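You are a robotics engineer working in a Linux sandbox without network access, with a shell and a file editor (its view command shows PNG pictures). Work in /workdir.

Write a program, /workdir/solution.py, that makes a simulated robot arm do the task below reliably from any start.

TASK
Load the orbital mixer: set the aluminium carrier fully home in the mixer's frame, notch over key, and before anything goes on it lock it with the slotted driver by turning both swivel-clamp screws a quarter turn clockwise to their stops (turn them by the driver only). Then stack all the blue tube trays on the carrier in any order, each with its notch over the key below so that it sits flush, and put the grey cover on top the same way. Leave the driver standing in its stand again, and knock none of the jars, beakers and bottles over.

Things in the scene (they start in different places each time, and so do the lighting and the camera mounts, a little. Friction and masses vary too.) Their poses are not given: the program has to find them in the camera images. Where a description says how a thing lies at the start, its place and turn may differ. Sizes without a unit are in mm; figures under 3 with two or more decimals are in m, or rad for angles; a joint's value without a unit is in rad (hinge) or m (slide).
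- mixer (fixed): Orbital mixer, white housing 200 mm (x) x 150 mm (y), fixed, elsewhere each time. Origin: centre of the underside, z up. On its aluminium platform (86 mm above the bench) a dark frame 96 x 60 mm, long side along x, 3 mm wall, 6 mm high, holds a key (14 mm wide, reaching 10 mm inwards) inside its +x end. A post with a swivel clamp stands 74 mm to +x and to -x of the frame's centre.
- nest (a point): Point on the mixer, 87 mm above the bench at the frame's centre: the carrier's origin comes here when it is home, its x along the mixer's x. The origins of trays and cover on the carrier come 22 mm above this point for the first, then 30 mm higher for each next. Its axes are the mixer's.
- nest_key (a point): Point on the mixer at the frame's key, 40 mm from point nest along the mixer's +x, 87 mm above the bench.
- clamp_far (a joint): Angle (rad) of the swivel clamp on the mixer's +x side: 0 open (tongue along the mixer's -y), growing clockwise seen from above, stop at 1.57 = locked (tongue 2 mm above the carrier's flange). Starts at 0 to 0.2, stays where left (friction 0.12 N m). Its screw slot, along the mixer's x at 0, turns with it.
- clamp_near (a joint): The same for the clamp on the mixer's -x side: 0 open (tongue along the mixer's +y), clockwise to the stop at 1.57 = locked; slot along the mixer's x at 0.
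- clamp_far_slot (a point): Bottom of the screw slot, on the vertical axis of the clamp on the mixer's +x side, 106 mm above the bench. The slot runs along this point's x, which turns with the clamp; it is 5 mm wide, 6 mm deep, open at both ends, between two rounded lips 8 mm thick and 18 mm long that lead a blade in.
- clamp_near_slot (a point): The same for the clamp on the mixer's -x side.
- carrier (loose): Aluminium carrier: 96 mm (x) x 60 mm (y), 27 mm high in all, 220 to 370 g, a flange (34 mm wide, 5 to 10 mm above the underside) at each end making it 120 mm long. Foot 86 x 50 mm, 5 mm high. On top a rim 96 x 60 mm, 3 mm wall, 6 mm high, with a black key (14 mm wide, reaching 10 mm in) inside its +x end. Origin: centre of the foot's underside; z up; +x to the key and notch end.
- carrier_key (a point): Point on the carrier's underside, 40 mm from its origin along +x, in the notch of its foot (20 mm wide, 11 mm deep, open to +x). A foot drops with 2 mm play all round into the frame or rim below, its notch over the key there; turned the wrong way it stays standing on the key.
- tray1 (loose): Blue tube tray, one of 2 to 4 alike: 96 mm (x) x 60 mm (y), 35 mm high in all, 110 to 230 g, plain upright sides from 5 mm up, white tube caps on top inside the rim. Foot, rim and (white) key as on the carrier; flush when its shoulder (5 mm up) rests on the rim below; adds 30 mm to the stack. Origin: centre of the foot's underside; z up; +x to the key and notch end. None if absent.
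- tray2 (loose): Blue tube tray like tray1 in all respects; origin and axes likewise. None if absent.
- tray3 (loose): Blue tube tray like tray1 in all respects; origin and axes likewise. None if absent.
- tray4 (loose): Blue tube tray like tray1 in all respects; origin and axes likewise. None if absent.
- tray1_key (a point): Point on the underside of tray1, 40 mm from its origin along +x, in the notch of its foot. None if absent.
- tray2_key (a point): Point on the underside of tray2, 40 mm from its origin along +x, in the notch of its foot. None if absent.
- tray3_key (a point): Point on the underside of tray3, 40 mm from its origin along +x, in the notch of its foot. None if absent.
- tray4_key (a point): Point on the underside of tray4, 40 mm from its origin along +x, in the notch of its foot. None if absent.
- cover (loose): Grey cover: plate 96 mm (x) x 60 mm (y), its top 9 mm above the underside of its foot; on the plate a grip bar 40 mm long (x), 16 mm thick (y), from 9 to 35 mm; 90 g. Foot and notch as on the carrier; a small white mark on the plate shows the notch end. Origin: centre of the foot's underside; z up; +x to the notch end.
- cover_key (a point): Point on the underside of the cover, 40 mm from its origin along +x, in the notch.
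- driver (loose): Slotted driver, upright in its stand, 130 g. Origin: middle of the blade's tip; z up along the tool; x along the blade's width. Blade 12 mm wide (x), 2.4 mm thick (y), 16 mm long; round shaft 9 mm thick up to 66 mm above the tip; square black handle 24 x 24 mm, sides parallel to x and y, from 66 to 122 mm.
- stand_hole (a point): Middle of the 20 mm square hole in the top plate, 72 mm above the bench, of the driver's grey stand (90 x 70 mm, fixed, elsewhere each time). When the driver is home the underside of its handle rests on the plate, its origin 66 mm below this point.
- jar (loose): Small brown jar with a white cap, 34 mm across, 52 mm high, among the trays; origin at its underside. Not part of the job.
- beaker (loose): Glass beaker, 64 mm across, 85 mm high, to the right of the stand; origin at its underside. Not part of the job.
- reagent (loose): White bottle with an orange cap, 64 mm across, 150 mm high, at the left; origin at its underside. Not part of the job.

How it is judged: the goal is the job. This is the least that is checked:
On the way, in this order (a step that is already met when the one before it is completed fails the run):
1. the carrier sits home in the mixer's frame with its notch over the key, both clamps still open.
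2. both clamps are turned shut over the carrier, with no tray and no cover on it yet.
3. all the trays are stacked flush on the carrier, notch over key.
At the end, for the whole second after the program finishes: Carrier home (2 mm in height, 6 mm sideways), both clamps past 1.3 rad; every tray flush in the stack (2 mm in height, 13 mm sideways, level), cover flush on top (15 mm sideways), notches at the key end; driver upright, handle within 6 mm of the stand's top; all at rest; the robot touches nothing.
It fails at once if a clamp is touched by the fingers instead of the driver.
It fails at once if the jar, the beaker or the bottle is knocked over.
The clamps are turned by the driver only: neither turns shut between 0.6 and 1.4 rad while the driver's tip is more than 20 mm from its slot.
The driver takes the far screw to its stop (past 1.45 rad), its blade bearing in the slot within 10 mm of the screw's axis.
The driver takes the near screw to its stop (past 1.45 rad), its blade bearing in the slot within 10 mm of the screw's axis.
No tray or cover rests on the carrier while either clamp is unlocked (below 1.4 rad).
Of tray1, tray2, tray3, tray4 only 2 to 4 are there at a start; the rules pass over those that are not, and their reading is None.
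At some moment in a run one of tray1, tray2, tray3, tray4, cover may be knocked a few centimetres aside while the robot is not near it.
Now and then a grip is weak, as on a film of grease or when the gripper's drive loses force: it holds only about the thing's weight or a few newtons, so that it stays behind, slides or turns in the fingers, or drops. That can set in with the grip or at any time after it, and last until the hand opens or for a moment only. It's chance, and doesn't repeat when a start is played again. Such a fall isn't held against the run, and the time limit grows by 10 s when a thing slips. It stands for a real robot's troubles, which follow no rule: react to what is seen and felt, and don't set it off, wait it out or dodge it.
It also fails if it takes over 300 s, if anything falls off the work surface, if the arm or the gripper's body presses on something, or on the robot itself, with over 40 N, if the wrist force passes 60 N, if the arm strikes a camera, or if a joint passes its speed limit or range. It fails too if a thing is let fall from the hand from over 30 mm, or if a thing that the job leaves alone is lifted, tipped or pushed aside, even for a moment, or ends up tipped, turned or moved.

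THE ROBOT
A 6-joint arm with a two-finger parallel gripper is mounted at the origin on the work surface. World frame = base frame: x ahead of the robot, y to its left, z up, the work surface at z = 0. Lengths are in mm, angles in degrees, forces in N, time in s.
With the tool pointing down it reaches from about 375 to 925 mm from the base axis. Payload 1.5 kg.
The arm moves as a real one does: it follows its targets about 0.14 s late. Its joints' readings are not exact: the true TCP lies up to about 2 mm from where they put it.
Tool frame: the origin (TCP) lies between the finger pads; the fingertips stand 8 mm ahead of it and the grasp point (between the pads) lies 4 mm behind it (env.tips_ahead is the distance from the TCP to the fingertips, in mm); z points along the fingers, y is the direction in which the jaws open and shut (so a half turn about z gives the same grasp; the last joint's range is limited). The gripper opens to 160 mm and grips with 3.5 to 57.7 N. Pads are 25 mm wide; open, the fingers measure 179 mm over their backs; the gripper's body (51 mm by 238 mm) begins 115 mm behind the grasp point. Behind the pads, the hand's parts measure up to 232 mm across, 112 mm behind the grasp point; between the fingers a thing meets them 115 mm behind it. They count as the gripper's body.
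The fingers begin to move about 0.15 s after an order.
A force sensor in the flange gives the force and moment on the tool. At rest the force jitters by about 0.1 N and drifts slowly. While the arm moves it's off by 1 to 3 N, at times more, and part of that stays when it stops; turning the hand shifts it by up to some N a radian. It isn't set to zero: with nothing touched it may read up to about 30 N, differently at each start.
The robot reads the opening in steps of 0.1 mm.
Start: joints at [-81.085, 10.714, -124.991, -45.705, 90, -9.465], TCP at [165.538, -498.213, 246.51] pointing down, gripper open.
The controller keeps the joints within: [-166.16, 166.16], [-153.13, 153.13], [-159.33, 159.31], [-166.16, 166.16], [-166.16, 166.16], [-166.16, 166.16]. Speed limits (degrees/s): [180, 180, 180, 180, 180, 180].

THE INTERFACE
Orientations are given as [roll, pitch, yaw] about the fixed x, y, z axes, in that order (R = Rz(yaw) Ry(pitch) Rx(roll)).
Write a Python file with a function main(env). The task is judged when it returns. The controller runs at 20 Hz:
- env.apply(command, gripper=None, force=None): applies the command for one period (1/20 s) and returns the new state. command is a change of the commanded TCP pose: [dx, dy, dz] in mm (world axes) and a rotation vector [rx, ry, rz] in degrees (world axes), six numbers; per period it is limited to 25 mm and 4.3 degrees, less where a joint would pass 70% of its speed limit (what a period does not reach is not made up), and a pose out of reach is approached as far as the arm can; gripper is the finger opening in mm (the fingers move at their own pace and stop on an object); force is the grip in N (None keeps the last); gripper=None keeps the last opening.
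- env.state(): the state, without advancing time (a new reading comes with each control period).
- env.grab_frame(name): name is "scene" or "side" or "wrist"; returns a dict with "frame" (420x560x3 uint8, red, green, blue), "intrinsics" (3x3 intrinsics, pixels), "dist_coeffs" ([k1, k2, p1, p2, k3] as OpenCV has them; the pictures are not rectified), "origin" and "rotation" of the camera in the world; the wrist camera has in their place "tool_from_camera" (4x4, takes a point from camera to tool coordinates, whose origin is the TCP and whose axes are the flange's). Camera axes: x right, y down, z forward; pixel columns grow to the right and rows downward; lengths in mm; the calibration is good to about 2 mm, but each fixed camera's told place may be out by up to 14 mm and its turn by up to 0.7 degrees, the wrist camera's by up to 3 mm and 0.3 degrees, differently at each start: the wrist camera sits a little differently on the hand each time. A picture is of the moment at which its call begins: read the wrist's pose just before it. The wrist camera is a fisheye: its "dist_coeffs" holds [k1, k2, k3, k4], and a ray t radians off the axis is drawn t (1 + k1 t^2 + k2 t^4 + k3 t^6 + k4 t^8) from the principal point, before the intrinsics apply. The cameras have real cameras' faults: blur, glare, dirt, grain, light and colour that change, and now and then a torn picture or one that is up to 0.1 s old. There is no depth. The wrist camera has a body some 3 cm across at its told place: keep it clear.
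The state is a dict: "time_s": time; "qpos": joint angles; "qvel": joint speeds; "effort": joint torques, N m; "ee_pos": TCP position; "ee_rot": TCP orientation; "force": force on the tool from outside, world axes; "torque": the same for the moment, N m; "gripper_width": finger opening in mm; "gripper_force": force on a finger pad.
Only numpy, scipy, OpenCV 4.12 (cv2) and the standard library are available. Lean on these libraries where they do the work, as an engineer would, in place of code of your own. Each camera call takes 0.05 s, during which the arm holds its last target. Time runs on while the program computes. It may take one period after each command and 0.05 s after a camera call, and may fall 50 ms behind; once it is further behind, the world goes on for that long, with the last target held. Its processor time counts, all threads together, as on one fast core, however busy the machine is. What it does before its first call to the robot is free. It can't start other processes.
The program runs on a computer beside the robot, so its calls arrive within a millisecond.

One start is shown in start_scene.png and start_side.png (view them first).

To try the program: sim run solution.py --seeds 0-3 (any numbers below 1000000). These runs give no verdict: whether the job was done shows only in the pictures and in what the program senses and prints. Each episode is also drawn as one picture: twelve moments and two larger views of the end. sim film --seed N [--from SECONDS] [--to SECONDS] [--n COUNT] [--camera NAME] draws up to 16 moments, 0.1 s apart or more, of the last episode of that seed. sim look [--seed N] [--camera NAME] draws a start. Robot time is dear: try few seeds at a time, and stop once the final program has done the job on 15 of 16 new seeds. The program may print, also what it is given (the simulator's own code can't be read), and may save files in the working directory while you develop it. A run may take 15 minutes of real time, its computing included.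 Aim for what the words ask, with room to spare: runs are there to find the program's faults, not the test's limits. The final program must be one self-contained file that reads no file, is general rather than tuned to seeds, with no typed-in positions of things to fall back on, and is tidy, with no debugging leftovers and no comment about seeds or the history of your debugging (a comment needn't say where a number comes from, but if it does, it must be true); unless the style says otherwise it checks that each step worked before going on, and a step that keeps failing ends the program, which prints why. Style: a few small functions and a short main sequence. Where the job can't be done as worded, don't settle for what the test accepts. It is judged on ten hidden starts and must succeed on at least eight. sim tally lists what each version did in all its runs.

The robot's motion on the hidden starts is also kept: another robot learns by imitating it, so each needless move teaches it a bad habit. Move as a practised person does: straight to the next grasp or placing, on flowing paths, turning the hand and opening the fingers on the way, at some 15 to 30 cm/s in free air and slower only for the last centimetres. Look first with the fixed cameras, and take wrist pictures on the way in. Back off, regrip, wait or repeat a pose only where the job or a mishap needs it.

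View /workdir/start_scene.png

View /workdir/start_side.png

```bash
cd /workdir; ls -la; sim --help; sim run --help; sim film --help; sim look --help; nproc; python3 -c "import scipy, cv2, numpy; print(scipy.__version__, cv2.__version__, numpy.__version__)"; python3 -c "import matplotlib"
```

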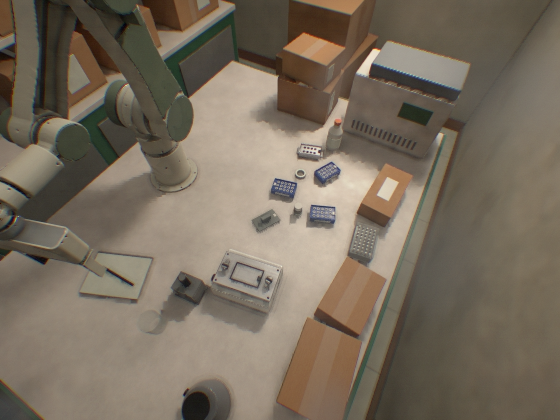

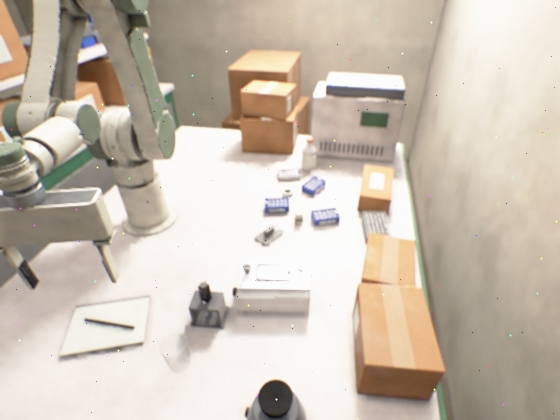

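```text
total 552
drwxr-xr-x  3 agent agent   4096 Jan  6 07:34 .
drwxr-xr-x 23 root  root    4096 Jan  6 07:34 ..
drwxr-xr-x  2 agent agent   4096 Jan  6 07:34 pics
-rw-r--r--  1 agent agent 309300 Jan  1  1970 start_scene.png
-rw-r--r--  1 agent agent 238867 Jan  1  1970 start_side.png
usage: sim [-h] {run,look,film,tally} ...

positional arguments:
  {run,look,film,tally}

options:
  -h, --help            show this help message and exit
usage: sim run [-h] [--seeds SEEDS] [--film] program

positional arguments:
  program

options:
  -h, --help     show this help message and exit
  --seeds SEEDS
  --film
usage: sim film [-h] [--seed SEED] [--from START] [--to STOP] [--n N]
                [--camera CAMERA]

options:
  -h, --help       show this help message and exit
  --seed SEED
  --from START
  --to STOP
  --n N
  --camera CAMERA
usage: sim look [-h] [--seed SEED] [--camera CAMERA]

options:
  -h, --help       show this help message and exit
  --seed SEED
  --camera CAMERA
4
1.16.1 4.12.0 2.3.5
Traceback (most recent call last):
  File "<string>", line 1, in <module>
    import matplotlib
ModuleNotFoundError: No module named 'matplotlib'
```

```bash
cd /workdir; mkdir -p d; cat > p0.py <<'E'
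import numpy as np, pickle, time, os
def main(env):
    s=env.state(); print(s); print([a for a in dir(env) if not a.startswith('_')], env.tips_ahead)
    out={'s':s}
    for n in ['scene','side','wrist']:
        out[n]=[env.grab_frame(n) for i in range(3)]
        print(n,{k:v for k,v in out[n][0].items() if k!='frame'})
    pickle.dump(out,open('d/p0_%d.pkl'%time.time_ns(),'wb'))
E
sim run p0.py --seeds 0-1; ls -la d pics; sim look --seed 0 --camera wrist; sim tally
```

```text
seed 0: ran (1.75 s)
  peaks (forces smoothed over 0.04 s; joint_speed as a share of its limit): {'wrist_N': 0.02, 'joint_speed': 0.0}
  printed:
    {'time_s': 0.0, 'qpos': array([ -81.0852061 ,   11.03031781, -124.99500351,  -45.37519153,
             90.000468  ,   -9.46553456]), 'qvel': array([ 0.05666087, -0.02560935, -0.0815995 , -0.0432939 , -0.10619613,
           -0.01947259]), 'effort': array([ 2.47139546e-02, -3.19763705e+01,  2.15709705e+01, -4.99435387e+00,
           -9.85191706e-03,  1.19577002e-02]), 'ee_pos': array([ 165.21134435, -496.1323834 ,  242.44789669]), 'ee_rot': array([-179.89261728,    0.64120074,  -71.61907333]), 'force': array([ 2.84721994,  5.32928532, -8.91742598]), 'torque': array([ 0.17654503, -0.01219357,  0.0498458 ]), 'gripper_force': 0.0, 'gripper_width': 159.942}
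    ['Unreachable', 'apply', 'grab_frame', 'state', 'tips_ahead'] 8.0
    scene {'intrinsics': array([[286.96111111,   0.        , 279.5       ],
           [  0.        , 286.96111111, 209.5       ],
           [  0.        ,   0.        ,   1.        ]]), 'dist_coeffs': array([-0.0058,  0.0002,  0.    ,  0.    ,  0.    ]), 'origin': array([ 768.37338812, -479.11251052,  995.71310728]), 'rotation': array([-1.49183105e+02,  7.87439884e-02,  2.65059265e+01])}
    side {'intrinsics': array([[341.50375,   0.     , 284.65375],
           [  0.     , 341.0225 , 210.17375],
           [  0.     ,   0.     ,   1.     ]]), 'dist_coeffs': array([-0.05142,  0.05872, -0.00047,  0.00085, -0.01933]), 'origin': array([ 736.01895326, -907.48408685,  755.54395117]), 'rotation': array([-125.92562661,   -0.19210774,   12.44123657])}
    wrist {'intrinsics': array([[133.4375 ,   0.     , 280.375  ],
           [  0.     , 133.175  , 207.44375],
           [  0.     ,   0.     ,   1.     ]]), 'dist_coeffs': array([ 0.1013, -0.0175,  0.    ,  0.    ]), 'tool_from_camera': array([[ 2.57476344e-04, -9.73739145e-01, -2.27666446e-01,
             7.31159525e+01],
           [ 9.99999669e-01,  7.50990804e-05,  8.09734360e-04,
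            -2.96030936e+00],
           [-7.71372503e-04, -2.27666579e-01,  9.73738843e-01,
            -1.90851710e+02],
           [ 0.00000000e+00,  0.00000000e+00,  0.00000000e+00,
             1.00000000e+00]])}
seed 1: ran (1.75 s)
  peaks (forces smoothed over 0.04 s; joint_speed as a share of its limit): {'wrist_N': 0.02, 'joint_speed': 0.0}
  printed:
    {'time_s': 0.0, 'qpos': array([ -81.08506469,   11.0304474 , -124.99520072,  -45.3753323 ,
             90.00050795,   -9.46516051]), 'qvel': array([-0.0215081 ,  0.02949432, -0.0649274 , -0.00095275,  0.11132371,
            0.07915869]), 'effort': array([ 3.12181712e-02, -3.20157015e+01,  2.15858154e+01, -4.98989960e+00,
            2.32921230e-02,  2.78912519e-02]), 'ee_pos': array([ 165.21254953, -496.13065024,  242.4457316 ]), 'ee_rot': array([-179.89255146,    0.64137839,  -71.61930566]), 'force': array([ 0.75409178, -5.18257116, -2.30223116]), 'torque': array([0.018248  , 0.00162848, 0.01351934]), 'gripper_force': 0.0, 'gripper_width': 159.942}
    ['Unreachable', 'apply', 'grab_frame', 'state', 'tips_ahead'] 8.0
    scene {'intrinsics': array([[286.96111111,   0.        , 279.5       ],
           [  0.        , 286.96111111, 209.5       ],
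           [  0.        ,   0.        ,   1.        ]]), 'dist_coeffs': array([-0.0058,  0.0002,  0.    ,  0.    ,  0.    ]), 'origin': array([ 774.62773043, -498.18949719,  949.67684942]), 'rotation': array([-147.04145696,   -0.47083677,   26.02733077])}
    side {'intrinsics': array([[341.50375,   0.     , 284.65375],
           [  0.     , 341.0225 , 210.17375],
           [  0.     ,   0.     ,   1.     ]]), 'dist_coeffs': array([-0.05142,  0.05872, -0.00047,  0.00085, -0.01933]), 'origin': array([ 735.80883553, -893.98678239,  770.92370115]), 'rotation': array([-126.95852352,    1.47773985,   11.03612455])}
    wrist {'intrinsics': array([[133.4375 ,   0.     , 280.375  ],
           [  0.     , 133.175  , 207.44375],
           [  0.     ,   0.     ,   1.     ]]), 'dist_coeffs': array([ 0.1013, -0.0175,  0.    ,  0.    ]), 'tool_from_camera': array([[ 2.57476344e-04, -9.73739145e-01, -2.27666446e-01,
             7.31159800e+01],
           [ 9.99999669e-01,  7.50990804e-05,  8.09734360e-04,
            -2.96008121e+00],
           [-7.71372503e-04, -2.27666579e-01,  9.73738843e-01,
            -1.90849218e+02],
           [ 0.00000000e+00,  0.00000000e+00,  0.00000000e+00,
             1.00000000e+00]])}
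2 run
d:
total 12424
drwxr-xr-x 2 agent agent    4096 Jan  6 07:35 .
drwxr-xr-x 4 agent agent    4096 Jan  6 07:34 ..
-rw-r--r-- 1 agent agent 6354467 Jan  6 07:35 p0_1799220900737322063.pkl
-rw-r--r-- 1 agent agent 6354467 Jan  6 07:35 p0_1799220901098661292.pkl

pics:
total 8
drwxr-xr-x 2 agent agent 4096 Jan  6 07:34 .
drwxr-xr-x 4 agent agent 4096 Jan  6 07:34 ..
picture: /workdir/pics/look_1.png
version 1, p0.py: 2 runs, on seeds 0-1; peak wrist force 0 N, highest fall 0 mm, largest shift of a thing to be left alone 0 mm
The program as it stands hasn't run.
```

View /workdir/pics/look_1.png

```bash
cd /workdir; for s in 0 1 2 3 4 5; do sim look --seed $s --camera scene; done; python3 -c "
import cv2
print(cv2.imread('pics/look_2.png').shape)
ims=[cv2.imread('pics/look_%d.png'%i) for i in range(2,8)]
import numpy as np
ims=[cv2.resize(i[110:350,130:400],None,fx=2.5,fy=2.5,interpolation=cv2.INTER_CUBIC) for i in ims]
cv2.imwrite('v.png',np.vstack([np.hstack(ims[:3]),np.hstack(ims[3:])]))
"
```

View /workdir/v.png

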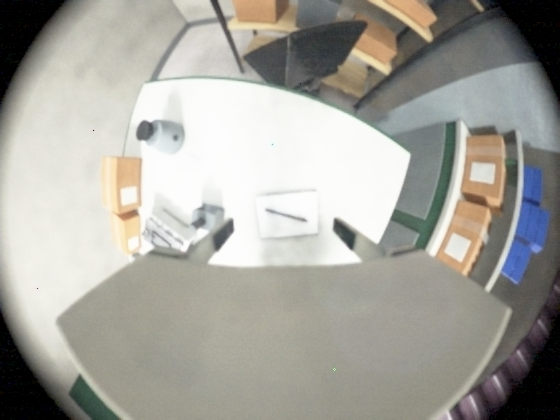

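```text
picture: /workdir/pics/look_2.png
picture: /workdir/pics/look_3.png
picture: /workdir/pics/look_4.png
picture: /workdir/pics/look_5.png
picture: /workdir/pics/look_6.png
picture: /workdir/pics/look_7.png
(420, 560, 3)
```

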